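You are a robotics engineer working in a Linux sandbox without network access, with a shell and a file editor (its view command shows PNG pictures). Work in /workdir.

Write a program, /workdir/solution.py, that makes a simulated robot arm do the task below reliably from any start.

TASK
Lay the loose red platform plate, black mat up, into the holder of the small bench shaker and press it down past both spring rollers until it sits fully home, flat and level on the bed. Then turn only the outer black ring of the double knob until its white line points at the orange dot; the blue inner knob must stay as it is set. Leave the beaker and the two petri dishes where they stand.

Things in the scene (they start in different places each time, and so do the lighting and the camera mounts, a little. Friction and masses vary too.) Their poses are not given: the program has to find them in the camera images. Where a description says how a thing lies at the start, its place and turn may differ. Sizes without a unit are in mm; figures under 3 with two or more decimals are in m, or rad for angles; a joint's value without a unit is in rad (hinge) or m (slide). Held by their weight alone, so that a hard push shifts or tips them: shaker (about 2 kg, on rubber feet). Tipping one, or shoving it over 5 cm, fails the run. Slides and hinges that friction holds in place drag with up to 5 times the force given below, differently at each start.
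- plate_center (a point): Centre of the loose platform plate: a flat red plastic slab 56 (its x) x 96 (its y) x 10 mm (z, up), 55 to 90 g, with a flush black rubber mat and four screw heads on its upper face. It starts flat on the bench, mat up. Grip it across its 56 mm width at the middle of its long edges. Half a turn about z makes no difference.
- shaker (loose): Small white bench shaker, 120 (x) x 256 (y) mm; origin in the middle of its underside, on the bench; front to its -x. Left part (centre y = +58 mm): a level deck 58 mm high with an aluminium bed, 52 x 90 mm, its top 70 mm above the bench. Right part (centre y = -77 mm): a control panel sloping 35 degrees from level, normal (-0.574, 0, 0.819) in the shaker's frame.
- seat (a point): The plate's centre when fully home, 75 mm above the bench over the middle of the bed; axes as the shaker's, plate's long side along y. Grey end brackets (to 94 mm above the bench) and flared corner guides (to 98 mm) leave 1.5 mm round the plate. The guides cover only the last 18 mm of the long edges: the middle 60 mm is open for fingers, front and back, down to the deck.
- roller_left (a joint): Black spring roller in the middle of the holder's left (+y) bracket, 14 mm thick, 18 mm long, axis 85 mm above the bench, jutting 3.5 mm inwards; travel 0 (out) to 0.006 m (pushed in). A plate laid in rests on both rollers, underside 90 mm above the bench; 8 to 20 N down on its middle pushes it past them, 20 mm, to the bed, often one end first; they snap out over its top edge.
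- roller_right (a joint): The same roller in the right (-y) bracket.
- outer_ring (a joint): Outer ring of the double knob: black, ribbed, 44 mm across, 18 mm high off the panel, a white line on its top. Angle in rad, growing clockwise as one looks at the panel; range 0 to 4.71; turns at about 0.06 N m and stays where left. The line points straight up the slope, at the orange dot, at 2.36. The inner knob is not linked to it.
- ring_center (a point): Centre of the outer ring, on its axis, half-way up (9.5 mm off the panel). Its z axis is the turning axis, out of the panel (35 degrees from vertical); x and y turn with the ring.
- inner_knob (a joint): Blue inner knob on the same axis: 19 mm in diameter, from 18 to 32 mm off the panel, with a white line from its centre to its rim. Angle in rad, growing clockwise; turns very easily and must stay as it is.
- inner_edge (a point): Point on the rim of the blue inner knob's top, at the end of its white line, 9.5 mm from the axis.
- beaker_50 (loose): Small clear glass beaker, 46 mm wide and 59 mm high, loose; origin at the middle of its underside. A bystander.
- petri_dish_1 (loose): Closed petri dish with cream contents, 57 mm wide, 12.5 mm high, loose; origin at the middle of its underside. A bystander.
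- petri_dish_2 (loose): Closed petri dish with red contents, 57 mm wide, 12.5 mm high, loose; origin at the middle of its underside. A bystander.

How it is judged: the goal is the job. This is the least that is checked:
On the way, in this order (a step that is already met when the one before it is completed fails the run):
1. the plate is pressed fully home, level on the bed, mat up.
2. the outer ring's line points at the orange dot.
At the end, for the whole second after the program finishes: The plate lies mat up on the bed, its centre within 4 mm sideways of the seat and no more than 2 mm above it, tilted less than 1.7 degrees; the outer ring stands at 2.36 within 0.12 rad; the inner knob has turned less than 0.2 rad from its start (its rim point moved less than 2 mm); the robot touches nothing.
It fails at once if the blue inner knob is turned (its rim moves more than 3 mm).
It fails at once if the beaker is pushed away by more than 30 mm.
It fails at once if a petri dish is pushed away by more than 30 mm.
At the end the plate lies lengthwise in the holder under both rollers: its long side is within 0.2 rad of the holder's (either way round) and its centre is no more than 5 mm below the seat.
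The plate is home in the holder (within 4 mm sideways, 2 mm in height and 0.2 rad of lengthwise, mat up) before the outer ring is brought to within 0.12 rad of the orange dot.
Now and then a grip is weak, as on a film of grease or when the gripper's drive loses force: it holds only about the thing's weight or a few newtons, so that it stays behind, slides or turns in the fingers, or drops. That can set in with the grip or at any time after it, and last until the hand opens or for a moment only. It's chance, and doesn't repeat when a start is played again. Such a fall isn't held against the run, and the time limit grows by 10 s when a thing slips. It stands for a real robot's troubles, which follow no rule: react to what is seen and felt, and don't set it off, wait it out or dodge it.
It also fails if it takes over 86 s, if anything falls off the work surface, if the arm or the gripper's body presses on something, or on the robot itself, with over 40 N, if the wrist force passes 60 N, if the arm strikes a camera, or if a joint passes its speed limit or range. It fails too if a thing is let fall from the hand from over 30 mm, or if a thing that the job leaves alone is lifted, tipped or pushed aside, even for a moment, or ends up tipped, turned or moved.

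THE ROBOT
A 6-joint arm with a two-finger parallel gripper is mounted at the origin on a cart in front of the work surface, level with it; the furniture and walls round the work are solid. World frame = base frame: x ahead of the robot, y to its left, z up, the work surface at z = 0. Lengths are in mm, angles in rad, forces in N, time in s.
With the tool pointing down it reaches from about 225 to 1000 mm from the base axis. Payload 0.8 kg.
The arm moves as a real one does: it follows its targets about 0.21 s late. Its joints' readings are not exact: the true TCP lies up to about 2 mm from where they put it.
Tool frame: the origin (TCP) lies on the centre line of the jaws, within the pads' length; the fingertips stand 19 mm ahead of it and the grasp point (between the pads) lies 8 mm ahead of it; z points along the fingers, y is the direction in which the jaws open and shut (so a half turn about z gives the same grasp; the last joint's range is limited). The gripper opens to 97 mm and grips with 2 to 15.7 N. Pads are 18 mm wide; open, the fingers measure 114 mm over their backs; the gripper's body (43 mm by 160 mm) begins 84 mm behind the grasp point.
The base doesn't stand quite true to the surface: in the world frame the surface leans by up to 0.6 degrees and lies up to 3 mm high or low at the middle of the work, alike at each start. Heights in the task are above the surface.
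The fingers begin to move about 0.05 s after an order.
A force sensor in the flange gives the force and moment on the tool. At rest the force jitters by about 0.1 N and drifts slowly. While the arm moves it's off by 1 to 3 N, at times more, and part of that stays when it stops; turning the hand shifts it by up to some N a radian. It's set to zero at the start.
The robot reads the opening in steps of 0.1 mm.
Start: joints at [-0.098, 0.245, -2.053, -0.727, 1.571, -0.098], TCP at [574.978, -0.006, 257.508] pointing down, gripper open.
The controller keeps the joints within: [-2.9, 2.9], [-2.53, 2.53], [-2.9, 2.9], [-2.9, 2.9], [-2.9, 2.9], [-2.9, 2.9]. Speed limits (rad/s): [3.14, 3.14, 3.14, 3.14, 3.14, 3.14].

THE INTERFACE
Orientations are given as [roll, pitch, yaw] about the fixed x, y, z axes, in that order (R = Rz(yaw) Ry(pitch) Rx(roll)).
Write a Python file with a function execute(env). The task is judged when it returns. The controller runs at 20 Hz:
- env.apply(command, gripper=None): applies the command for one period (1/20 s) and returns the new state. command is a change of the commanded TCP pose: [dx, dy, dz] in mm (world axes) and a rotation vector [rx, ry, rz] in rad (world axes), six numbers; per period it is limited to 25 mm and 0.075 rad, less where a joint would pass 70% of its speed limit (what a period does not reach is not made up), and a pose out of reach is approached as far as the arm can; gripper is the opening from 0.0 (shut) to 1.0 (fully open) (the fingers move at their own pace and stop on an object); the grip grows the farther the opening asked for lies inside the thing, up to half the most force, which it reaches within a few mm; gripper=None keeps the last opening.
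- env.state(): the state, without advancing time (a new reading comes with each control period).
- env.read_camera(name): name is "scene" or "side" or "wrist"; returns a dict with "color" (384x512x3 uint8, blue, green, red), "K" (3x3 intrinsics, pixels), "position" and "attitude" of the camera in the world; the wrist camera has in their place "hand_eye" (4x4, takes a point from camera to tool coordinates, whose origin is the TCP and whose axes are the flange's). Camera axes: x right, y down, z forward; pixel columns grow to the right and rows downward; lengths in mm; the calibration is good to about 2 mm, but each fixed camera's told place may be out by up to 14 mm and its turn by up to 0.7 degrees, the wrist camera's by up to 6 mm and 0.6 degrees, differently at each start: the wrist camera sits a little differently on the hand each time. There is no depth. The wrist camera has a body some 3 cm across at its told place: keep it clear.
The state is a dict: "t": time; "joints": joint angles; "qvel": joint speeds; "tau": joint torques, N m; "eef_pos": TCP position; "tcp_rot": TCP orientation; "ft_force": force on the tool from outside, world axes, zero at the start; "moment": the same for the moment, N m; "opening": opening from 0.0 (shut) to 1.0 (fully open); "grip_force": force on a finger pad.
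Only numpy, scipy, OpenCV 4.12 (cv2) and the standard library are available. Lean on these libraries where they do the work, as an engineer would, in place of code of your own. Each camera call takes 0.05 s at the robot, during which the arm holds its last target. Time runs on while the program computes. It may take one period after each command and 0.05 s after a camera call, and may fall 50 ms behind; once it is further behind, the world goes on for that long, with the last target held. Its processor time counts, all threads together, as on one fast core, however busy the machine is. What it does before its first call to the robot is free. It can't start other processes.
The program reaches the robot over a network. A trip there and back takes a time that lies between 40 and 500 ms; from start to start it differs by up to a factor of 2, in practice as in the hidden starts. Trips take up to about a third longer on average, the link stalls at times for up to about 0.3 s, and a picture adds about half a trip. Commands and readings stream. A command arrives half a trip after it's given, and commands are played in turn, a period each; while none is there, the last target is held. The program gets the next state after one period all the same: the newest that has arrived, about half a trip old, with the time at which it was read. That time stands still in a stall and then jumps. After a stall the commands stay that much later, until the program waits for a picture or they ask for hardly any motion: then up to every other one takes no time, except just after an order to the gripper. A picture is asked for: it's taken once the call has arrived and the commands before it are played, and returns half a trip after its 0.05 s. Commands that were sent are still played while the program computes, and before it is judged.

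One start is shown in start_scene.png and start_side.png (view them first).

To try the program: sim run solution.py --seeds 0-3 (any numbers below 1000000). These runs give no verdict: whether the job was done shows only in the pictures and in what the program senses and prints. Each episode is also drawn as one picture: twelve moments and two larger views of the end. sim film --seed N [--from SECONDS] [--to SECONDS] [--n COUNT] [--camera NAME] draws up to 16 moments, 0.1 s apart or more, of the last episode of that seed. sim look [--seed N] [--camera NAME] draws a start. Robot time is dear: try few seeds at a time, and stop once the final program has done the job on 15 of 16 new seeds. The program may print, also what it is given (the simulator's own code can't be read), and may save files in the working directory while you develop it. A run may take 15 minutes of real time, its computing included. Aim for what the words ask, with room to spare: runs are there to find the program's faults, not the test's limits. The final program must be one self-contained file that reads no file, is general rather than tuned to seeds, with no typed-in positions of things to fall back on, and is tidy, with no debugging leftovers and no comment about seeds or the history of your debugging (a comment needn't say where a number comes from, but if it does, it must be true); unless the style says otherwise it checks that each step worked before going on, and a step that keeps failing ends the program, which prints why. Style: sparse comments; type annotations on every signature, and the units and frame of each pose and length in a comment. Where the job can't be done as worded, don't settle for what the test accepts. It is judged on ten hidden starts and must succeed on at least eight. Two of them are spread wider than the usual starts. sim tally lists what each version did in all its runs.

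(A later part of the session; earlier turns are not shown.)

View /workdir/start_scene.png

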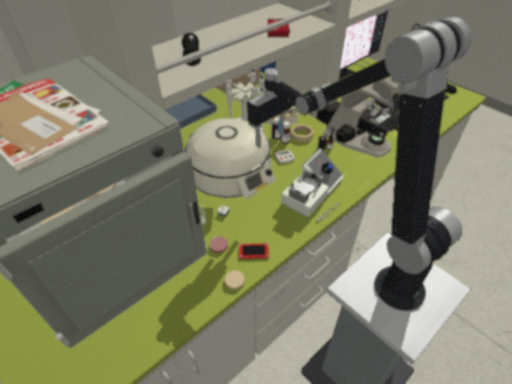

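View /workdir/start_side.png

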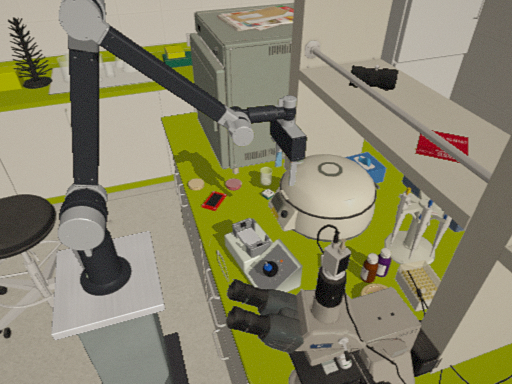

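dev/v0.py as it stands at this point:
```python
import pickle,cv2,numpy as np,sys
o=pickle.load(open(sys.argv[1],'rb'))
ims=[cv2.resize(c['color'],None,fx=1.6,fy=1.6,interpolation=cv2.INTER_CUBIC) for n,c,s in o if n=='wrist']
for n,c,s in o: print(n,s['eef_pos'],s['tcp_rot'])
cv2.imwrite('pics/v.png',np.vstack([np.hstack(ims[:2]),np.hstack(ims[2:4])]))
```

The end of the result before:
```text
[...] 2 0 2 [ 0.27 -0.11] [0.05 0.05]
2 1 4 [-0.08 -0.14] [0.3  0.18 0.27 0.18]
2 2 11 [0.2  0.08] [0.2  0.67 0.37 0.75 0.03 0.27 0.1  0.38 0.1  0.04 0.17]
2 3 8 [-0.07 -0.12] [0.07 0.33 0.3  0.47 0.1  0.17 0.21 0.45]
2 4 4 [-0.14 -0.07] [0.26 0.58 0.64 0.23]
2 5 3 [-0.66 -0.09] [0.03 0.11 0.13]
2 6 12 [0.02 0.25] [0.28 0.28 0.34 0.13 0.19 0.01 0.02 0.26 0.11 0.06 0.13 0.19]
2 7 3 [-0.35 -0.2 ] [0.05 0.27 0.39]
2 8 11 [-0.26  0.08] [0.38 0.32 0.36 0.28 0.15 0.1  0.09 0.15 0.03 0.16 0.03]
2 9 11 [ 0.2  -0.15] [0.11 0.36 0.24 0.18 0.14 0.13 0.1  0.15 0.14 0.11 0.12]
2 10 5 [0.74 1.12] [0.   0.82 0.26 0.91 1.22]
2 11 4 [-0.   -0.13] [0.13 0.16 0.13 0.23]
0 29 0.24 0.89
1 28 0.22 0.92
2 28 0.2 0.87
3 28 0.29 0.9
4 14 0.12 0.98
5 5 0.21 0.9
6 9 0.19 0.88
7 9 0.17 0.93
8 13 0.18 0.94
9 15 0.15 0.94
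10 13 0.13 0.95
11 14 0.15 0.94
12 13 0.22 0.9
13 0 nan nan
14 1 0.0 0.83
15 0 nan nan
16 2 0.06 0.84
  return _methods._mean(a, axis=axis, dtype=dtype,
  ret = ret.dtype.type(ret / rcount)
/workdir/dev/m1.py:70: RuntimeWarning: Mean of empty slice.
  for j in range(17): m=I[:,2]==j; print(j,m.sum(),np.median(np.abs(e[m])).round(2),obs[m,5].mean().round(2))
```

```bash
cd /workdir; cat > dev/m2.py <<'E'
exec(open('dev/m1.py').read().split('x=np.r_')[0])
out=[]
for (V,S,Pl),c in zip(D,[(3.75,-3.65,-.66,.0043,.0046,0),(3,-3.4,-4.5,.0043,.008,.0016),(-.8,-5.3,-4,.0034,-.005,-.006)]):
    im,K,W,E=V[-1]; p,H=rect(im,K,W@E@T(c[:3],c[3:]),Pl,45,65,8)
    for i in range(-40,41,10): cv2.line(p,((i+45)*8,0),((i+45)*8,1040),(255,255,0),1)
    for i in range(-60,61,10): cv2.line(p,(0,(i+65)*8),(720,(i+65)*8),(255,255,0),1)
    out.append(p)
cv2.imwrite('pics/v.png',np.hstack(out))
E
python3 dev/m2.py
```

View /workdir/pics/v.png

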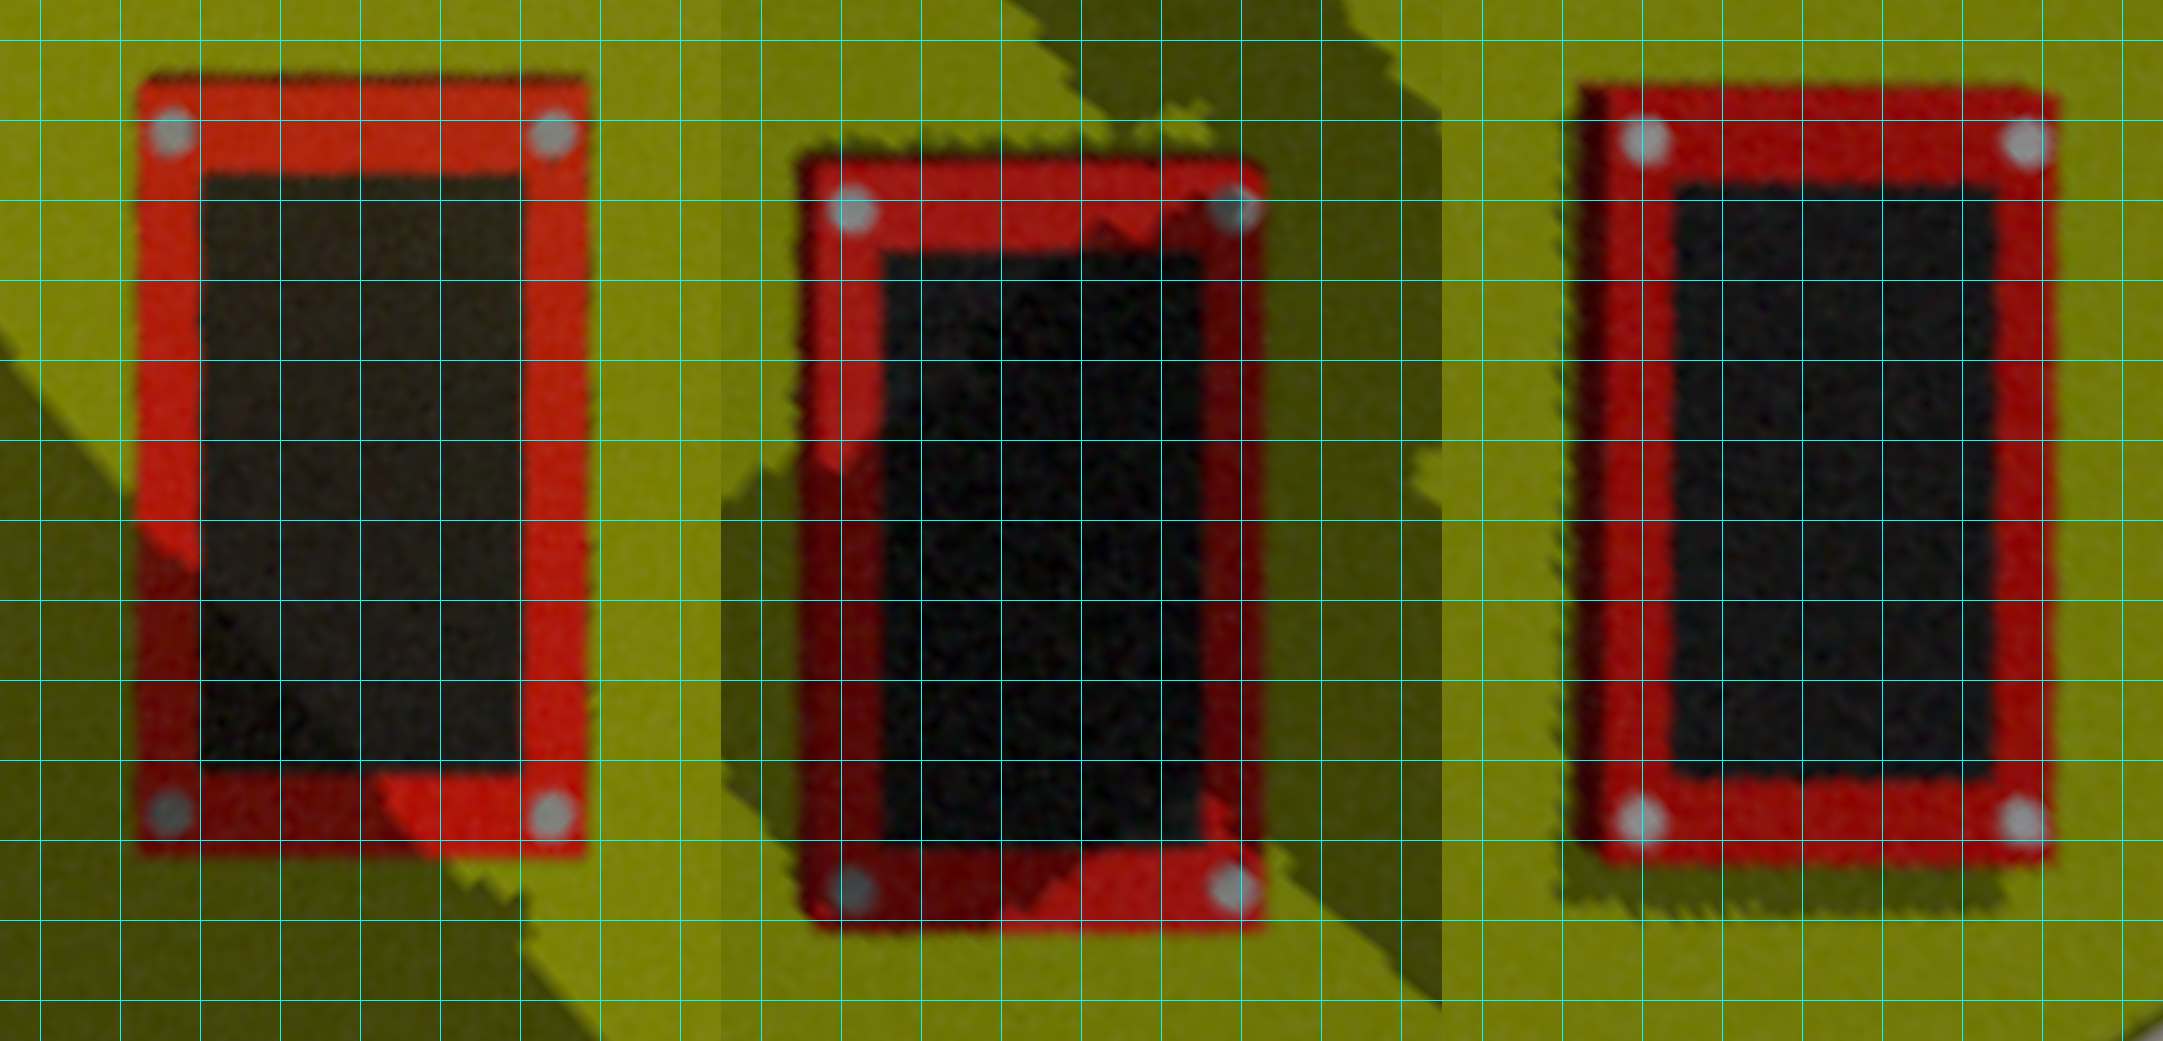

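```bash
cd /workdir; cat > solution.py <<'E'
"""Seat the platform plate in the shaker's holder, then turn the outer ring to the orange dot.

Lengths are in mm, angles in rad, forces in N and times in s. A Pose is a 4x4 matrix that takes
points from a thing's own frame to the world frame, unless a comment names another frame.
"""
from dataclasses import dataclass
from itertools import product
from typing import Any, Callable, Optional, Sequence

import cv2
import numpy as np
from numpy.linalg import inv, norm
from scipy.optimize import least_squares
from scipy.spatial.transform import Rotation

Array = np.ndarray
Pose = np.ndarray
State = dict[str, Any]


class StepFailed(Exception):
    """A step that could not be completed; the message says why."""


def shift(x: float = 0.0, y: float = 0.0, z: float = 0.0) -> Pose:
    pose = np.eye(4)
    pose[:3, 3] = x, y, z
    return pose


def turn(x: float = 0.0, y: float = 0.0, z: float = 0.0) -> Pose:
    """Pure rotation by the rotation vector (x, y, z)."""
    pose = np.eye(4)
    pose[:3, :3] = cv2.Rodrigues(np.array([x, y, z], float))[0]
    return pose


def nudge(step: Array) -> Pose:
    """Pose from a translation (mm) followed by a rotation vector (rad)."""
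    return shift(*step[:3]) @ turn(*step[3:])


def transform(pose: Pose, points: Array) -> Array:
    return points @ pose[:3, :3].T + pose[:3, 3]


def wrap(angle: float, period: float = 2 * np.pi) -> float:
    return (angle + period / 2) % period - period / 2


def heading(pose: Pose) -> float:
    return float(np.arctan2(pose[1, 0], pose[0, 0]))


def lean(pose: Pose) -> float:
    """Angle between the pose's z axis and the vertical line of its parent frame."""
    return float(np.arccos(min(abs(pose[2, 2]), 1.0)))


def levelled(pose: Pose) -> Pose:
    return shift(*pose[:3, 3]) @ turn(z=heading(pose))


def raised(pose: Pose, height: float) -> Pose:
    return shift(z=height) @ pose


# Robot. Lengths in mm, in the tool frame.
PERIOD = 0.05
DOWN = turn(x=np.pi)
FULL_OPENING = 97.0
TIP = 19.0
FINGER_THICKNESS = 8.5
PAD_HALF_WIDTH = 9.0
BODY_CORNERS = np.array(list(product((-21.5, 21.5), (-80.0, -40.0, 0.0, 40.0, 80.0), (-76.0, -120.0, -165.0))))
CAMERA_RADIUS = 18.0
ARM_OFFSET = 56.5  # sideways from the base axis to the tool
MAX_WRIST_TURN = 2.8
START = shift(574.978, -0.006, 257.508) @ DOWN  # commanded TCP pose at the start, mm, world frame

# Fixed furniture to keep the hand clear of, mm, world frame.
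OVEN_SIDE_Y = 405.0
CENTRIFUGE_AXIS = np.array([758.0, 44.0])
CENTRIFUGE_RADIUS = 162.0

# TCP poses from which the wrist camera sweeps the bench, mm, world frame.
RIGHT_SWEEP = [shift(465, -130, 250) @ DOWN, shift(465, -220, 300) @ DOWN, shift(465, 0, 300) @ DOWN]
LEFT_SWEEP = [shift(480, 190, 270) @ DOWN, shift(420, 150, 300) @ DOWN, shift(560, 230, 300) @ DOWN]

# Plate. Lengths in mm, in the plate's frame (origin at its centre, z out of the mat).
PLATE_WIDTH = 56.0
PLATE_TOP = 5.0
PLATE_CORNERS = np.array(list(product((-28.0, 28.0), (-48.0, 48.0), (-5.0, 5.0))))
MAT_CORNERS = np.array([[-20.0, -37.0, 5.0], [-20.0, 37.0, 5.0], [20.0, 37.0, 5.0], [20.0, -37.0, 5.0]])

# Shaker. Poses and lengths in mm, in the shaker's frame.
SEAT = shift(0, 58, 75)
ON_ROLLERS = 20.0  # above the seat
PANEL_SLOPE = np.radians(35)
DIAL = shift(-5.1, -77.2, 62.5) @ turn(y=-PANEL_SLOPE)  # foot of the knob's axis; x up the slope
RING_DIAMETER = 44.0
RING_TOP = 18.0  # off the panel
KNOB_RADIUS = 9.5
KNOB_TOP = 32.0  # off the panel

PIXELS_PER_MM = 4


@dataclass
class Mark:
    """A flat landmark: its pose in its owner's frame (mm), its look, and the channel it shows in."""
    pose: Pose
    template: Array
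    channel: str
    is_disc: bool


def make_mark(pose: Pose, half: tuple[int, int], shape: Callable[[Array, Array], Array], channel: str,
              is_disc: bool = False) -> Mark:
    """`half` is the template's half size; `shape` tells where it is bright. mm, mark frame."""
    x, y = np.meshgrid(*(np.linspace(-h, h, 2 * h * PIXELS_PER_MM + 1) for h in half))
    template = cv2.GaussianBlur(shape(x, y).astype(np.float32), (0, 0), 0.45 * PIXELS_PER_MM)
    return Mark(pose, template, channel, is_disc)


SIGNS = list(product((-1, 1), repeat=2))
SHAKER_MARKS = (
    [make_mark(shift(26.1 * i, 58 + 55.8 * j, 94.3), (4, 4), lambda x, y: np.hypot(x, y) < 3.2, "light", True)
     for i, j in SIGNS]
    + [make_mark(DIAL @ shift(38.15, 0, 0.2), (5, 5), lambda x, y: np.hypot(x, y) < 3.8, "warm", True)]
    + [make_mark(DIAL @ turn(z=a) @ shift(30.6), (4, 2), lambda x, y: (abs(x) < 2.6) & (abs(y) < 0.7), "light")
       for a in np.radians(np.arange(-105, 106, 30))])
PLATE_MARKS = (
    [make_mark(shift(23.8 * i, 42.5 * j, PLATE_TOP), (4, 4), lambda x, y: np.hypot(x, y) > 2.8, "red_share", True)
     for i, j in SIGNS]
    + [make_mark(shift(*corner) @ turn(z=-k * np.pi / 2), (3, 3),
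                 lambda x, y: 1 - np.clip(0.5 + 4 * x, 0, 1) * np.clip(0.5 + 4 * y, 0, 1), "red")
       for k, corner in enumerate(MAT_CORNERS)])


class View:
    """A wrist picture, split into the channels that the detectors use."""

    def __init__(self, shot: dict[str, Any], tool: Pose) -> None:
        self.tool = tool
        self.intrinsics = np.asarray(shot["K"], float)
        self.told_mount = np.asarray(shot["hand_eye"], float)  # camera pose, mm, tool frame
        blue, green, red = cv2.split(shot["color"].astype(np.float32))
        self.channels = {
            "light": np.log((blue + green + red) / 3 + 8),
            "white": cv2.min(green, red),
            "warm": red - blue,
            "red": red - green,
            "red_share": (red - cv2.max(green, blue)) / (red + 20),
            "blue_share": (blue - cv2.max(green, red)) / (blue + 20),
        }

    def project(self, camera: Pose, points: Array) -> Array:
        rays = transform(inv(camera), points) @ self.intrinsics.T
        return rays[..., :2] / rays[..., 2:]

    def on_plane(self, camera: Pose, pixel: Array, height: float) -> Array:
        """The point at `height` that a pixel sees; mm, in the frame that `camera` is given in."""
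        ray = camera[:3, :3] @ np.linalg.solve(self.intrinsics, [*pixel, 1.0])
        return camera[:3, 3] + ray * (height - camera[2, 3]) / ray[2]

    def sample(self, channel: str, pixels: Array) -> Array:
        return cv2.remap(self.channels[channel], pixels.astype(np.float32), None, cv2.INTER_LINEAR)

    def blobs(self, channel: str, level: float, min_area: int) -> list[Array]:
        """Outlines of the regions above `level`, largest first."""
        mask = (cv2.GaussianBlur(self.channels[channel], (0, 0), 0.8) > level).astype(np.uint8)
        outlines = cv2.findContours(mask, cv2.RETR_EXTERNAL, cv2.CHAIN_APPROX_SIMPLE)[0]
        hulls = [cv2.convexHull(outline) for outline in outlines]
        return sorted((h for h in hulls if cv2.contourArea(h) > min_area), key=cv2.contourArea, reverse=True)


@dataclass
class Sighting:
    """Landmarks found in one view: points in mm in their owner's frame, and their pixels."""
    view: View
    points: Array
    pixels: Array

    def errors(self, camera: Pose, pose: Pose) -> Array:
        return self.view.project(inv(pose) @ camera, self.points) - self.pixels


def centre_of(outline: Array) -> Array:
    moments = cv2.moments(outline)
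    return np.array([moments["m10"], moments["m01"]]) / moments["m00"]


def match_mark(view: View, camera: Pose, owner: Pose, mark: Mark, reach: float) -> Optional[Array]:
    """Pixel of a landmark, sought within `reach` mm of where its owner's pose puts it."""
    margin = round(reach * PIXELS_PER_MM)
    size = np.array(mark.template.shape[::-1]) + 2 * margin
    plane = inv(camera) @ owner @ mark.pose
    to_image = view.intrinsics @ plane[:3, [0, 1, 3]] @ np.diag([1 / PIXELS_PER_MM, 1 / PIXELS_PER_MM, 1])
    corner = np.eye(3)
    corner[:2, 2] = -(size - 1) / 2
    image = view.channels[mark.channel]
    patch = cv2.warpPerspective(image, to_image @ corner, tuple(map(int, size)),
                                flags=cv2.WARP_INVERSE_MAP | cv2.INTER_LINEAR, borderMode=cv2.BORDER_REPLICATE)
    scores = cv2.matchTemplate(patch, mark.template, cv2.TM_CCOEFF_NORMED)
    _, best, _, (u, v) = cv2.minMaxLoc(scores)
    if best < 0.75 or min(u, v) == 0 or max(u, v) == 2 * margin:
        return None
    offset = [0.5 * (a - c) / min(a - 2 * b + c, -1e-6) for a, b, c in (scores[v, u - 1:u + 2], scores[v - 1:v + 2, u])]
    ray = to_image @ [u + offset[0] - margin, v + offset[1] - margin, 1.0]
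    pixel = ray[:2] / ray[2]
    return pixel if np.all((pixel > 7) & (pixel < np.array(image.shape[::-1]) - 8)) else None


def sight(view: View, camera: Pose, owner: Pose, marks: Sequence[Mark], reach: float) -> Sighting:
    found = [(mark.pose[:3, 3], match_mark(view, camera, owner, mark, reach)) for mark in marks]
    found = [pair for pair in found if pair[1] is not None]
    return Sighting(view, np.reshape([p for p, _ in found], (-1, 3)), np.reshape([q for _, q in found], (-1, 2)))


def fit_pose(seen: Sighting, camera: Pose, guess: Pose, spread: Sequence[float]) -> tuple[Pose, Sighting]:
    """Pose that best explains a sighting, and the landmarks that agree with it.

    `spread` is how far the guess may be off: three shifts (mm) and three turns (rad), in its own frame.
    """
    def residuals(step: Array) -> Array:
        return np.r_[seen.errors(camera, guess @ nudge(step * spread)).ravel() / 0.3, step]

    step = least_squares(residuals, np.zeros(6), loss="soft_l1", max_nfev=15, ftol=1e-3).x
    pose = guess @ nudge(step * spread)
    agree = norm(seen.errors(camera, pose), axis=1) < 1.5
    return pose, Sighting(seen.view, seen.points[agree], seen.pixels[agree])


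class Eye:
    """Finds the shaker, the plate and the ring's line, and calibrates the wrist camera on the shaker."""

    MOUNT_SPREAD = np.array([4.0, 4.0, 4.0, 0.007, 0.007, 0.007])
    SHAKER_SPREAD = np.array([30.0, 30.0, 3.0, 0.007, 0.007, 0.2])

    def __init__(self) -> None:
        self.mount_error = np.zeros(6)  # mm and rad, camera frame
        self.shaker = np.eye(4)
        self.sightings: list[Sighting] = []

    def camera(self, view: View) -> Pose:
        return view.tool @ view.told_mount @ nudge(self.mount_error)

    def find_shaker(self, view: View) -> bool:
        """First fix on the shaker, from its blue knob and the orange dot beside it."""
        camera = self.camera(view)
        knob = (DIAL @ shift(z=(RING_TOP + KNOB_TOP) / 2))[:3, 3]
        dot = SHAKER_MARKS[4].pose[:3, 3]
        for blob in view.blobs("blue_share", 0.33, 60)[:3]:
            at_knob = shift(*view.on_plane(camera, centre_of(blob), knob[2]))
            guesses = [at_knob @ turn(z=yaw) @ shift(*-knob) for yaw in np.arange(-np.pi, np.pi, 0.03)]
            pixels = view.project(camera, np.array([transform(guess, dot) for guess in guesses]))
            orange = cv2.blur(view.sample("red", pixels[None]), (7, 1))
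            self.shaker = guesses[int(orange.argmax())]
            if self.calibrate(view):
                return True
        return False

    def calibrate(self, view: View) -> bool:
        """Add a view of the empty shaker, whose place may still be some cm off."""
        camera = inv(self.shaker) @ self.camera(view)
        discs = sight(view, camera, np.eye(4), [m for m in SHAKER_MARKS if m.is_disc], 16.0)
        if len(discs.points) < 3:
            return False
        places = np.array([view.on_plane(camera, q, p[2])[:2] for p, q in zip(discs.points, discs.pixels)])
        affine, agree = cv2.estimateAffinePartial2D(discs.points[:, :2].copy(), places, ransacReprojThreshold=3.0)
        if affine is None or agree.sum() < 3:
            return False
        guess = self.shaker @ shift(*affine[:, 2]) @ turn(z=heading(affine))
        agree = agree.ravel() > 0
        guess, _ = fit_pose(Sighting(view, discs.points[agree], discs.pixels[agree]), self.camera(view), guess,
                            [10, 10, 10, 0.01, 0.01, 0.1])
        seen = sight(view, self.camera(view), guess, SHAKER_MARKS, 2.5)
        pose, seen = fit_pose(seen, self.camera(view), guess, [10, 10, 10, 0.015, 0.015, 0.1])
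        if len(seen.points) < 4:
            return False
        if not self.sightings:
            self.shaker = levelled(shift(z=-pose[2, 3]) @ pose)
        self.sightings.append(seen)
        self.adjust()
        return True

    def adjust(self) -> None:
        """Fit the camera's mount and the shaker's pose to all sightings at once."""
        nominal = levelled(shift(z=-self.shaker[2, 3]) @ self.shaker)

        def residuals(step: Array) -> Array:
            mount, pose = nudge(step[:6] * self.MOUNT_SPREAD), nominal @ nudge(step[6:] * self.SHAKER_SPREAD)
            errors = [s.errors(s.view.tool @ s.view.told_mount @ mount, pose).ravel() / 0.5 for s in self.sightings]
            return np.concatenate([*errors, step])

        step = least_squares(residuals, np.zeros(12), method="lm", max_nfev=100).x
        self.mount_error = step[:6] * self.MOUNT_SPREAD
        self.shaker = nominal @ nudge(step[6:] * self.SHAKER_SPREAD)

    def track_shaker(self, view: View) -> Pose:
        """The shaker's pose as this view shows it, which cancels the arm's local error."""
        camera = self.camera(view)
        for reach in (3.0, 7.0):
            seen = sight(view, camera, self.shaker, SHAKER_MARKS, reach)
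            pose, seen = fit_pose(seen, camera, self.shaker, [reach / 2, reach / 2, 0.5, 0.002, 0.002, reach / 400])
            if len(seen.points) >= 2:
                self.shaker = pose
                break
        return self.shaker

    def spot_red(self, view: View) -> Optional[Array]:
        """Rough place of the largest strongly red thing, mm, world frame."""
        blobs = view.blobs("red_share", 0.45, 250)
        return view.on_plane(self.camera(view), centre_of(blobs[0]), 2 * PLATE_TOP) if blobs else None

    def find_plate(self, view: View, expected: Optional[Pose] = None) -> Optional[Pose]:
        """Pose of the plate if it shows its mat, fitted to its screws and the mat's corners."""
        camera = self.camera(view)
        guesses = [guess for blob in view.blobs("red_share", 0.4, 400)[:2] for guess in self.mat_poses(view, blob)]
        for pose in guesses + ([] if expected is None else [expected]):
            for reach in (3.0, 1.5):
                pose, seen = fit_pose(sight(view, camera, pose, PLATE_MARKS, reach), camera, pose,
                                      [10, 10, 10, 0.2, 0.2, 0.2])
            if len(seen.points) >= 5:
                return pose
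        return None

    def mat_poses(self, view: View, frame: Array) -> list[Pose]:
        """Plate poses that fit the dark quadrilateral inside a red outline, best first."""
        inside = cv2.fillConvexPoly(np.zeros(view.channels["red"].shape, np.uint8), frame, 1)
        inside[cv2.GaussianBlur(view.channels["red_share"], (0, 0), 0.8) > 0.4] = 0
        inside = cv2.morphologyEx(inside, cv2.MORPH_OPEN, np.ones((5, 5), np.uint8))
        outlines = cv2.findContours(inside, cv2.RETR_EXTERNAL, cv2.CHAIN_APPROX_SIMPLE)[0]
        hull = max((cv2.convexHull(o) for o in outlines), key=cv2.contourArea, default=None)
        if hull is None or len(hull) < 4 or cv2.contourArea(hull) < 200:
            return []
        quad = cv2.approxPolyN(hull, 4).reshape(-1, 2).astype(float)
        fits = []
        for order, first in product((quad, quad[::-1]), (0, 1)):
            _, turns, shifts, errors = cv2.solvePnPGeneric(MAT_CORNERS * [1, 1, 0], np.roll(order, first, axis=0),
                                                           view.intrinsics, None, flags=cv2.SOLVEPNP_IPPE)
            for rotation, offset, error in zip(turns, shifts, errors.ravel()):
                pose = self.camera(view) @ nudge(np.r_[offset.ravel(), rotation.ravel()]) @ shift(z=-PLATE_TOP)
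                if pose[2, 2] > 0.3:
                    fits.append((error + 3 * lean(pose), pose))
        return [pose for _, pose in sorted(fits, key=lambda fit: fit[0])[:2]]

    def ring_angle(self, view: View) -> Optional[float]:
        """Angle from the orange dot to the ring's line, anticlockwise as one looks at the panel."""
        camera = inv(self.shaker @ DIAL) @ self.camera(view)
        angles = np.radians(np.arange(-150, 150.1, 0.5))
        radii = np.arange(12.0, 20.1, 0.5)[:, None]
        flat = np.stack([radii * np.cos(angles), radii * np.sin(angles)], axis=-1)
        brightness = view.sample("white", view.project(camera, np.dstack([flat, np.full(flat.shape[:2], RING_TOP)])))
        # The inner knob hides part of the ring, and has a white line of its own.
        for height in np.linspace(RING_TOP, KNOB_TOP, 4):
            sight_line = flat + (camera[:2, 3] - flat) * (height - RING_TOP) / (camera[2, 3] - RING_TOP)
            brightness[norm(sight_line, axis=-1) < KNOB_RADIUS + 1] = 0
        profile = np.median(brightness, axis=0).astype(np.float32)[None]
        ridge = cv2.morphologyEx(profile, cv2.MORPH_TOPHAT, np.ones((1, 51), np.uint8)).ravel()
        peak = int(ridge.argmax())
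        if ridge[peak] < 20:
            return None
        weights = np.clip(ridge - ridge[peak] / 2, 0, None) * (abs(angles - angles[peak]) < 0.25)
        return float(np.average(angles, weights=weights))


def to_coordinates(pose: Pose) -> Array:
    """A tool pose as position (mm), tilt (rotation vector) and spin about the tool's axis, world frame."""
    axis = np.cross([0.0, 0.0, -1.0], pose[:3, 2])
    tilt = axis * lean(pose) / max(norm(axis), 1e-9)
    bearing = arm_bearing(pose)
    spin = bearing + wrap(heading(turn(*-tilt) @ pose) - bearing)
    return np.r_[pose[:3, 3], tilt[:2], spin]


def from_coordinates(values: Array) -> Pose:
    return shift(*values[:3]) @ turn(*values[3:5]) @ turn(z=values[5]) @ DOWN


def arm_bearing(pose: Pose) -> float:
    """Angle of the base joint that puts the TCP at this pose with the tool pointing down."""
    return float(np.arctan2(pose[1, 3], pose[0, 3]) - np.arcsin(ARM_OFFSET / norm(pose[:2, 3])))


def wrist_turn(pose: Pose) -> float:
    return abs(to_coordinates(pose)[5] - arm_bearing(pose))


class Arm:
    """Streams smooth motions and keeps track of the commanded TCP pose."""

    def __init__(self, env: Any) -> None:
        self.env = env
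        self.target = START
        self.state: State = env.state()

    @property
    def pose(self) -> Pose:
        pose = shift(*self.state["eef_pos"])
        pose[:3, :3] = Rotation.from_euler("xyz", self.state["tcp_rot"]).as_matrix()
        return pose

    @property
    def opening(self) -> float:
        return self.state["opening"] * FULL_OPENING

    @property
    def force(self) -> Array:
        return np.array(self.state["ft_force"])

    def is_still(self, limit: float) -> bool:
        return bool(np.abs(self.state["qvel"]).max() < limit)

    def send(self, goal: Pose, opening: Optional[float] = None) -> None:
        rotation = Rotation.from_matrix(goal[:3, :3] @ self.target[:3, :3].T).as_rotvec()
        command = [*(goal[:3, 3] - self.target[:3, 3]), *rotation]
        self.state = self.env.apply(command, gripper=None if opening is None else opening / FULL_OPENING)
        self.target = goal

    def hold(self, seconds: float) -> None:
        for _ in range(round(seconds / PERIOD)):
            self.send(self.target)

    def hold_until(self, done: Callable[[], bool], seconds: float) -> bool:
        for _ in range(round(seconds / PERIOD)):
            if done():
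                return True
            self.send(self.target)
        return done()

    def move(self, *waypoints: Pose, speed: float = 280.0, spin: float = 1.35,
             stop: Optional[Callable[[], bool]] = None) -> bool:
        """Pass through TCP poses at `speed` mm/s and `spin` rad/s at most. False if `stop` cut it short."""
        path = [to_coordinates(self.target)]
        for goal in map(to_coordinates, waypoints):
            change = goal - path[-1]
            seconds = max(norm(change[:3]) / speed, norm(change[3:]) / spin, norm(change[3:5]) / 0.7)
            path.extend(np.linspace(path[-1], goal, int(seconds / PERIOD) + 2)[1:])
        window = np.hanning(9 if speed > 100 else 6)[1:-1]
        padded = np.pad(path, ((len(window) - 1, len(window) - 1), (0, 0)), mode="edge")
        smooth = np.column_stack([np.convolve(column, window / window.sum(), "valid") for column in padded.T])
        for values in smooth[1:]:
            self.send(from_coordinates(values))
            if stop is not None and stop():
                return False
        return True

    def arrive(self, stop: Optional[Callable[[], bool]] = None) -> bool:
        """Wait for the arm to catch up with its target. False if `stop` fired."""
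        def stopped() -> bool:
            return stop is not None and stop()

        self.hold_until(lambda: stopped() or norm(self.pose[:3, 3] - self.target[:3, 3]) < 0.6 and self.is_still(0.03), 1.3)
        return not stopped()

    def bump_guard(self, limit: float) -> Callable[[], bool]:
        """A test for a vertical force `limit` N above the present one."""
        rest = self.force[2]
        return lambda: self.force[2] - rest > limit

    def set_opening(self, opening: float) -> None:
        self.send(self.target, opening)

    def release(self, opening: float) -> None:
        self.set_opening(opening)
        if not self.hold_until(lambda: self.opening > opening - 3, 3.0):
            raise StepFailed("the fingers do not open")

    def grip(self, width: float) -> bool:
        """Close on a thing `width` mm wide; False if nothing of that size is held."""
        self.set_opening(0.0)
        self.hold_until(lambda: self.state["grip_force"] > 4 or self.opening < width - 5, 1.8)
        self.hold(0.15)
        return abs(self.opening - width) < 4

    def look(self) -> View:
        """A wrist picture, taken at rest in free space."""
        self.hold(0.35)
        for _ in range(4):
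            shot = self.env.read_camera("wrist")
            self.state = self.env.state()
            if self.is_still(0.012):
                break
        if norm(self.pose[:3, 3] - self.target[:3, 3]) > 3 and self.is_still(0.012):
            self.target = self.pose
        return View(shot, self.pose)


class Job:
    """The task's steps, each checked before the next."""

    PLATE_OPENING = 66.0
    PRESS_OPENING = 46.0
    RING_OPENING = 62.0
    TRAVEL_HEIGHT = 140.0  # of the TCP, world frame

    def __init__(self, env: Any) -> None:
        self.arm = Arm(env)
        self.eye = Eye()
        self.mount = np.eye(4)  # camera pose, mm, tool frame
        self.view: Optional[View] = None

    def run(self) -> None:
        self.survey_shaker()
        self.seat_plate()
        self.set_ring()

    def look(self) -> View:
        self.view = self.arm.look()
        return self.view

    def survey_shaker(self) -> None:
        """Locate the shaker, from differently turned views that also reveal how the camera sits."""
        arm, eye = self.arm, self.eye
        for pose in RIGHT_SWEEP:
            arm.move(pose)
            if eye.find_shaker(self.look()):
                break
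        else:
            raise StepFailed("the shaker is not in sight")
        upright = turn(z=heading(eye.shaker))
        views = [((5, -10, 180), turn(y=-0.42)), ((0, 25, 175), turn(z=np.pi / 2)),
                 ((0, 0, 200), turn(z=0.9)), ((0, 10, 200), turn(y=-0.3) @ turn(z=-0.5))]
        for place, attitude in views:  # TCP places in mm, shaker frame
            arm.move(shift(*transform(eye.shaker, np.array(place))) @ upright @ attitude @ DOWN)
            if eye.calibrate(self.look()) and len(eye.sightings) >= 3:
                self.mount = inv(self.view.tool) @ eye.camera(self.view)
                return
        raise StepFailed("too few of the shaker's landmarks are visible")

    def seat_plate(self) -> None:
        plate = self.search_plate(LEFT_SWEEP)
        picks = presses = 0
        while not self.is_home(plate):
            if self.is_in_holder(plate):
                presses += 1
                if presses > 3:
                    raise StepFailed("the plate does not go home under the rollers")
                plate = self.press(plate)
            else:
                picks += 1
                if picks > 4:
                    raise StepFailed("the plate could not be laid into the holder")
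                plate = self.transfer(plate)
        print("The plate is home.")

    def from_seat(self, plate: Pose) -> Pose:
        """The plate's pose in the seat's frame."""
        return inv(self.eye.shaker @ SEAT) @ plate

    def is_in_holder(self, plate: Pose) -> bool:
        pose = self.from_seat(plate)
        return bool(np.abs(pose[:2, 3]).max() < 4 and abs(wrap(heading(pose), np.pi)) < 0.07
                    and pose[2, 3] < ON_ROLLERS + 4 and abs(pose[2, 0]) < 0.12)

    def is_home(self, plate: Pose) -> bool:
        pose = self.from_seat(plate)
        return self.is_in_holder(plate) and pose[2, 3] < 1.5 and lean(pose) < 0.026

    def search_plate(self, sweep: Sequence[Pose]) -> Pose:
        """Look for the plate from each TCP pose in turn."""
        arm, eye = self.arm, self.eye
        for pose in sweep:
            arm.move(raised(arm.target, max(self.TRAVEL_HEIGHT - arm.target[2, 3], 0)), pose)
            plate = eye.find_plate(self.look())
            red = eye.spot_red(self.view)
            if plate is None and red is not None:
                arm.move(shift(np.clip(red[0] + 10, 330, 600), np.clip(red[1], -250, 280), 230) @ DOWN)
                plate = eye.find_plate(self.look())
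            if plate is not None:
                return plate
        raise StepFailed("the plate is nowhere to be seen with its mat up")

    def find_again(self, expected: Optional[Pose] = None) -> Pose:
        """The plate as seen from here, or else wherever a search finds it."""
        self.eye.track_shaker(self.look())
        plate = self.eye.find_plate(self.view, expected)
        if plate is not None:
            return plate
        x, y = self.arm.target[:2, 3]
        return self.search_plate([shift(x, min(y, 260), 270) @ DOWN, *LEFT_SWEEP[:2], *RIGHT_SWEEP[:1]])

    def clearance(self, tool: Pose) -> float:
        """Gap between the hand's body or camera and the furniture, mm."""
        points = transform(tool, np.vstack([BODY_CORNERS, self.mount[:3, 3]]))
        radii = np.r_[np.zeros(len(BODY_CORNERS)), CAMERA_RADIUS]
        gaps = np.minimum(OVEN_SIDE_Y - points[:, 1], norm(points[:, :2] - CENTRIFUGE_AXIS, axis=1) - CENTRIFUGE_RADIUS)
        return float((gaps - radii).min())

    def plan_grasp(self, plate: Pose) -> Pose:
        """TCP pose across the plate's width that clears the furniture and turns the wrist least."""
        if lean(plate) < 0.08:
            plate = levelled(plate)
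        if lean(plate) > 0.7:
            raise StepFailed("the plate stands too steeply to be gripped")
        options = []
        for side, pitch in product((1, -1), (0.0, 0.2)):
            attitude = plate @ turn(z=side * np.pi / 2) @ turn(y=-pitch)
            tool = attitude @ shift(z=TIP - 2.5 + PAD_HALF_WIDTH * pitch / 2) @ DOWN
            tool = raised(tool, self.lift_needed(tool))
            if wrist_turn(tool) < MAX_WRIST_TURN:
                cost = 0.3 * wrist_turn(tool) + 5 * pitch + max(15 - self.clearance(tool), 0)
                options.append((cost, tool))
        return min(options, key=lambda option: option[0])[1]

    def lift_needed(self, tool: Pose) -> float:
        """How far a grasp must rise for the body to pass over the shaker and the tips to stay off the bench, mm."""
        in_shaker = inv(self.eye.shaker) @ tool
        body = transform(in_shaker, BODY_CORNERS)
        over_holder = (abs(body[:, 0]) < 60) & (abs(body[:, 1]) < 130)
        lift = np.clip(99.5 - body[over_holder, 2].min(initial=np.inf), 0, 2.5)
        if lean(tool) > 0.08:
            reach = self.PLATE_OPENING / 2 + FINGER_THICKNESS
            tips = transform(in_shaker, np.array([[PAD_HALF_WIDTH * i, reach * j, TIP] for i, j in SIGNS]))
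            lift = max(lift, 1.5 - tips[:, 2].min())
        return float(lift)

    def transfer(self, plate: Pose) -> Pose:
        """Take the plate to the holder, and return where it is afterwards, slips included."""
        arm = self.arm
        plate = self.pick(plate)
        held = self.held_pose()
        if held is None:
            print("The plate did not come along.")
            return self.let_go_and_find(plate)
        if not self.is_held_well(held):
            return self.put_back(plate, held)

        def dropped() -> bool:
            return arm.opening < PLATE_WIDTH - 5

        hover = self.tool_for_seat(held, ON_ROLLERS + 20)
        lifted = raised(arm.target, max(hover[2, 3] + 5 - arm.target[2, 3], 0))
        arm.move(lifted, raised(hover, 10), hover, speed=220, stop=dropped)
        held = None if dropped() else self.held_pose()
        if held is None:
            print("The plate slipped out on the way.")
            return self.let_go_and_find(None)
        if not self.is_held_well(held):
            arm.move(raised(arm.target, 30), raised(lifted, 30), speed=150)
            return self.put_back(plate, held)
        self.eye.track_shaker(self.view)
        return self.lay_in(held)

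    def pick(self, plate: Pose) -> Pose:
        """Grip the plate and lift it a little; returns its pose from a last close look."""
        arm = self.arm
        grasp = self.plan_grasp(plate)
        above = grasp @ shift(z=-60)
        over = raised(above, max(self.TRAVEL_HEIGHT - above[2, 3], 0))
        arm.set_opening(self.PLATE_OPENING)
        if norm(arm.target[:2, 3] - above[:2, 3]) < 30 and abs(wrap(heading(arm.target) - heading(above))) < 0.4:
            arm.move(above)
        else:
            arm.move(raised(arm.target, max(over[2, 3] - arm.target[2, 3], 0)), raised(over, 20), above)
        closer = self.eye.find_plate(self.look(), plate)
        if closer is not None:
            # The look refines the chosen grasp; it must not flip the hand round.
            closer = closer if closer[:3, 0] @ plate[:3, 0] > 0 else closer @ turn(z=np.pi)
            plate = closer
            grasp = self.plan_grasp(plate)
        bumped = arm.bump_guard(8.0)
        if not (arm.move(grasp @ shift(z=-18), speed=100, stop=bumped)
                and arm.move(grasp, speed=30, stop=bumped) and arm.arrive(bumped)):
            print("The hand met something on its way down.")
            arm.move(raised(arm.pose, 1.5), speed=60)
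            arm.arrive()
        arm.grip(PLATE_WIDTH)
        arm.move(raised(arm.target, 22), speed=80)
        return plate

    def held_pose(self) -> Optional[Pose]:
        """The plate's pose in the tool frame, or None if it is not between the fingers."""
        view = self.look()
        if abs(self.arm.opening - PLATE_WIDTH) > 4:
            return None
        plate = self.eye.find_plate(view, view.tool @ shift(z=TIP - 2.5) @ DOWN @ turn(z=np.pi / 2))
        if plate is None:
            return None
        held = inv(view.tool) @ plate
        return held if norm(held[:3, 3] - [0, 0, TIP]) < 50 else None

    @staticmethod
    def is_held_well(held: Pose) -> bool:
        return bool(lean(held) < 0.35 and abs(held[0, 3]) < 15 and held[2, 3] < TIP + 3)

    def tool_for_seat(self, held: Pose, height: float) -> Pose:
        """TCP pose that holds the plate `height` mm over the seat, whichever way round is nearer."""
        tools = [self.eye.shaker @ SEAT @ shift(z=height) @ turn(z=yaw) @ inv(held) for yaw in (0, np.pi)]
        spin = to_coordinates(self.arm.target)[5]
        return min(tools, key=lambda tool: abs(to_coordinates(tool)[5] - spin))

    def put_back(self, place: Pose, held: Pose) -> Pose:
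        """Set a badly held plate down where it was taken from."""
        print("The plate has shifted in the fingers; setting it down.")
        arm = self.arm
        corners = transform(arm.target @ held, PLATE_CORNERS)
        offset = place[:2, 3] - corners[:, :2].mean(axis=0)
        arm.move(shift(*offset) @ arm.target)
        bottom = transform(place, PLATE_CORNERS)[:, 2].min()
        arm.move(raised(arm.target, bottom + 1 - corners[:, 2].min()), speed=70, stop=arm.bump_guard(8.0))
        arm.arrive()
        return self.let_go_and_find(place)

    def let_go_and_find(self, expected: Optional[Pose]) -> Pose:
        self.arm.release(self.PLATE_OPENING)
        self.arm.move(raised(self.arm.target, 50))
        return self.find_again(expected)

    def lay_in(self, held: Pose) -> Pose:
        """Lower the plate onto the rollers, let go and look at it from the pressing attitude."""
        arm = self.arm
        bumped = arm.bump_guard(7.0)
        arm.move(self.tool_for_seat(held, ON_ROLLERS + 12), speed=50)
        if not (arm.move(self.tool_for_seat(held, ON_ROLLERS), speed=25, stop=bumped) and arm.arrive(bumped)):
            arm.move(arm.pose, speed=50)
        arm.release(self.PLATE_OPENING)
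        arm.move(raised(arm.target, 25), speed=90)
        arm.move(self.tool_over_seat(55))
        arm.set_opening(FULL_OPENING)
        return self.find_again(self.eye.shaker @ SEAT @ shift(z=ON_ROLLERS))

    def tool_over_seat(self, height: float) -> Pose:
        """TCP pose with the jaws along the holder and the tips `height` mm over the seated plate's top."""
        return self.eye.shaker @ SEAT @ shift(z=PLATE_TOP + TIP + height) @ DOWN

    def press(self, plate: Pose) -> Pose:
        """Push the plate home with the tips set apart along it, so that both ends go down together."""
        arm = self.arm
        arm.set_opening(self.PRESS_OPENING)
        arm.move(raised(arm.target, max(self.tool_over_seat(50)[2, 3] - arm.target[2, 3], 0)), self.tool_over_seat(50))
        arm.hold_until(lambda: arm.opening < self.PRESS_OPENING + 10, 2.0)
        jammed, bedded = arm.bump_guard(35.0), arm.bump_guard(10.0)
        highest = transform(self.from_seat(plate), MAT_CORNERS)[:, 2].max() - PLATE_TOP
        arm.move(self.tool_over_seat(highest + 5), speed=80)
        if arm.move(self.tool_over_seat(2.0), speed=15, stop=jammed) and arm.arrive(jammed):
            arm.move(self.tool_over_seat(-3.0), speed=3, stop=bedded)
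        arm.move(self.tool_over_seat(12), speed=60)
        arm.set_opening(FULL_OPENING)
        arm.move(self.tool_over_seat(55) @ shift(-25, 10))
        return self.find_again(self.eye.shaker @ SEAT)

    def tool_on_dial(self, angle: float, height: float) -> Pose:
        """TCP pose on the knob's axis, turned anticlockwise by `angle`, tips `height` mm off the panel."""
        return self.eye.shaker @ DIAL @ turn(z=angle) @ shift(z=height + TIP) @ DOWN

    def read_ring(self) -> float:
        for _ in range(2):
            self.eye.track_shaker(self.look())
            angle = self.eye.ring_angle(self.view)
            if angle is not None:
                return angle
            self.arm.move(self.tool_on_dial(0.0, 55))
        raise StepFailed("the ring's white line is not visible")

    def set_ring(self) -> None:
        arm = self.arm
        clear, deep = KNOB_TOP + 8, 4.0  # tips off the panel
        hand = (self.eye.ring_angle(self.view) or 0.0) / 2
        arm.set_opening(self.RING_OPENING)
        arm.move(raised(self.tool_on_dial(hand, clear), 35), self.tool_on_dial(hand, clear))
        angle = self.read_ring()
        for _ in range(5):
            if abs(angle) < 0.04:
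                break
            if abs(hand - angle) > 1.3:
                hand = angle / 2
            bumped = arm.bump_guard(10.0)
            arm.move(self.tool_on_dial(hand, clear))
            if (arm.move(self.tool_on_dial(hand, deep), speed=50, stop=bumped) and arm.arrive(bumped)
                    and arm.grip(RING_DIAMETER)):
                hand -= angle
                arm.move(self.tool_on_dial(hand, deep), speed=50, spin=0.8)
                arm.hold(0.3)
            arm.release(self.RING_OPENING)
            arm.move(self.tool_on_dial(hand, clear), speed=90)
            angle = self.read_ring()
        if abs(angle) > 0.08:
            raise StepFailed(f"the ring stays {angle:.2f} rad from the dot")
        print(f"The ring's line is {angle:+.3f} rad from the dot.")


def execute(env: Any) -> None:
    try:
        Job(env).run()
    except StepFailed as reason:
        print(f"Stopped: {reason}.")
E
cat > dev/harness_tail.py <<'E'

# ---- development harness ----
import pickle as _pk, time as _tm
class _Env:
    def __init__(s,env): s.e=env; s.log=[]; s.shots=[]; s.g=None; s.tag=''
    def state(s): return s.e.state()
    def apply(s,c,gripper=None):
        st=s.e.apply(c,gripper=gripper)
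        if gripper is not None: s.g=gripper
        s.log.append((st,np.array(c),s.g,s.tag)); return st
    def read_camera(s,n):
        c=s.e.read_camera(n); s.shots.append((c,s.e.state(),s.tag)); return c
def execute(env):
    np.set_printoptions(precision=2,suppress=True,linewidth=170)
    E=_Env(env); job=Job(E); ev=[]
    def six(p): return np.r_[p[:3,3],np.degrees(Rotation.from_matrix(p[:3,:3]).as_rotvec())]
    def say(*a): print(f"{job.arm.state['t']:5.1f}",*a)
    def hook(obj,name,after):
        f=getattr(obj,name)
        def g(*a,**k):
            old=E.tag
            if obj is job: E.tag=name
            r=f(*a,**k); E.tag=old; after(r,*a); return r
        setattr(obj,name,g)
    eye=job.eye
    hook(job,'survey_shaker',lambda r:(ev.append(('mount',eye.mount_error.copy(),eye.shaker.copy())),say('shaker',six(eye.shaker),'mount',eye.mount_error*[1,1,1,57.3,57.3,57.3],[len(s.points) for s in eye.sightings])))
    hook(job,'pick',lambda r,p:say('picked',six(r),'tilt',round(np.degrees(lean(r)),1),'clear',round(job.clearance(raised(job.arm.target,-22))),'open',round(job.arm.opening,1),'grip',round(job.arm.state['grip_force'],1)))
    hook(job,'held_pose',lambda r:say('held',None if r is None else (r[:3,3],np.degrees([r[0,2],r[1,2],wrap(heading(r)-np.pi/2,np.pi)])),'grip',round(job.arm.state['grip_force'],1)))
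    def seat(n):
        def f(r,*a):
            p=job.from_seat(r); ev.append((n,p,eye.shaker.copy())); say(n,p[:3,3],np.degrees([p[0,2],p[1,2],wrap(heading(p),np.pi)]),'shaker',six(eye.shaker))
        return f
    hook(job,'lay_in',seat('laid')); hook(job,'press',seat('pressed')); hook(job,'let_go_and_find',seat('refound'))
    hook(job,'read_ring',lambda r:say('ring',round(r,3),'shaker',six(eye.shaker)))
    hook(job,'set_ring',lambda r:None)
    _inject(job,E)
    try: job.run()
    except StepFailed as e: print('Stopped:',e)
    finally:
        say('end; shots',len(E.shots),'max|q|',np.abs([l[0]['joints'] for l in E.log]).max(0))
        n=f"data/r_{int(_tm.time()*1000)%10**8}_{int(eye.shaker[0,3])}.pkl"; print(n)
        _pk.dump((E.log,E.shots,ev),open(n,'wb'))
E
cat > dev/run.sh <<'E'
#!/bin/bash
cd /workdir; { cat solution.py; echo "def _inject(job,E): pass"; [ -n "$2" ] && cat $2; cat dev/harness_tail.py; } > dev/dbg.py; sim run dev/dbg.py --seeds $1
E
chmod +x dev/run.sh
cat > dev/t1.py <<'E'
import sys,pickle,glob,time; sys.path.insert(0,'.')
from solution import *
np.set_printoptions(precision=2,suppress=True,linewidth=170)
def tool(s):
    p=shift(*s['eef_pos']);p[:3,:3]=Rotation.from_euler('xyz',s['tcp_rot']).as_matrix();return p
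for f in sorted(glob.glob('data/p1*')):
    V=[View(c,tool(s)) for n,c,s in pickle.load(open(f,'rb'))[0] if n=='wrist']
    e=Eye(); t=time.time(); print(e.find_shaker(V[1]),time.time()-t)
    for i in (8,3,2,6,9,4,7):
        t=time.time();print(i,e.calibrate(V[i]),len(e.sightings[-1].points),e.mount_error*[1,1,1,100,100,100],e.shaker[:3,3],e.ring_angle(V[i]),round(time.time()-t,3))
    t=time.time();p=e.find_plate(V[-1]);print(p,time.time()-t)
E
python3 dev/t1.py
```

```text
True 0.04507255554199219
8 True 13 [-0.    0.76  0.49  0.15  0.02  0.04] [458.71 -74.99  -0.33] 0.8683076639089157 0.034
3 True 9 [ 3.31 -3.49  0.43  0.13  0.15  0.21] [462.96 -78.68  -0.74] 0.8598279614015361 0.032
2 True 11 [ 3.99 -3.17 -0.12  0.28 -0.05  0.24] [463.02 -78.62  -0.72] 0.8762973499728943 0.039
6 True 11 [ 3.47 -3.31  0.07  0.28  0.08 -0.07] [463.09 -78.55  -0.98] 0.8621728509415673 0.04
9 True 11 [ 3.96 -3.18 -0.39  0.19 -0.07  0.53] [462.84 -78.47  -0.37] 0.8638698028132871 0.043
4 False 11 [ 3.96 -3.18 -0.39  0.19 -0.07  0.53] [462.84 -78.47  -0.37] None 0.02
7 True 4 [ 3.53 -3.49  0.23  0.18  0.07  0.19] [462.93 -78.58  -1.08] None 0.03
[[  0.76  -0.66   0.   495.94]
 [  0.66   0.76  -0.02 246.09]
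 [  0.01   0.02   1.    -0.51]
 [  0.     0.     0.     1.  ]] 0.013084888458251953
True 0.0247957706451416
8 True 13 [-0.02  0.02 -2.53  0.1   0.27 -0.05] [ 470.21 -179.77   -2.38] 1.2864694702509056 0.02
3 True 10 [ 2.61 -3.4  -2.72  0.15  0.45  0.17] [ 473.88 -182.96   -2.55] 1.2838740735410132 0.023
2 True 11 [ 3.46 -3.6  -3.85  0.09  0.16  0.19] [ 473.9  -182.73   -1.82] 1.2978984101343742 0.025
6 True 10 [ 3.2  -3.47 -4.02  0.07  0.26  0.31] [ 473.92 -182.89   -1.71] 1.2884147040453189 0.027
9 True 11 [ 3.85 -3.09 -4.61  0.06  0.06  0.86] [ 473.66 -182.92   -0.96] 1.2852975971325633 0.025
4 True 4 [ 3.91 -3.46 -3.96  0.04  0.02  0.49] [ 473.77 -182.82   -1.61] None 0.025
7 True 4 [ 3.26 -3.74 -3.38  0.03  0.23  0.18] [ 473.89 -182.79   -2.26] None 0.026
[[ -0.79  -0.61  -0.01 423.35]
 [  0.61  -0.79  -0.   184.53]
 [ -0.    -0.01   1.    -0.37]
 [  0.     0.     0.     1.  ]] 0.013447284698486328
True 0.023870229721069336
8 True 12 [ 0.03 -1.35 -2.98  0.18 -0.74 -0.08] [ 450.15 -143.66   -1.26] 0.676975132169447 0.023
3 True 10 [-1.44 -4.49 -3.29  0.2  -0.65  0.09] [ 453.45 -142.44   -1.36] 0.6525982991734937 0.023
2 True 12 [-0.47 -4.69 -4.09  0.18 -0.99  0.01] [ 453.58 -142.17   -0.97] 0.689167565132661 0.025
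6 True 12 [-1.01 -4.71 -3.72  0.21 -0.87 -0.32] [ 453.56 -141.94   -1.27] 0.6732598134018318 0.026
9 True 11 [-0.62 -4.56 -4.03  0.18 -0.98  0.06] [ 453.4  -142.02   -0.87] 0.6777911592210358 0.025
4 True 4 [-0.55 -5.03 -3.46  0.11 -1.02 -0.31] [ 453.49 -141.87   -1.47] None 0.027
7 False 4 [-0.55 -5.03 -3.46  0.11 -1.02 -0.31] [ 453.49 -141.87   -1.47] None 0.014
[[ -0.56  -0.83   0.   393.69]
 [  0.83  -0.56   0.   288.81]
 [ -0.     0.     1.     0.28]
 [  0.     0.     0.     1.  ]] 0.012804269790649414
```

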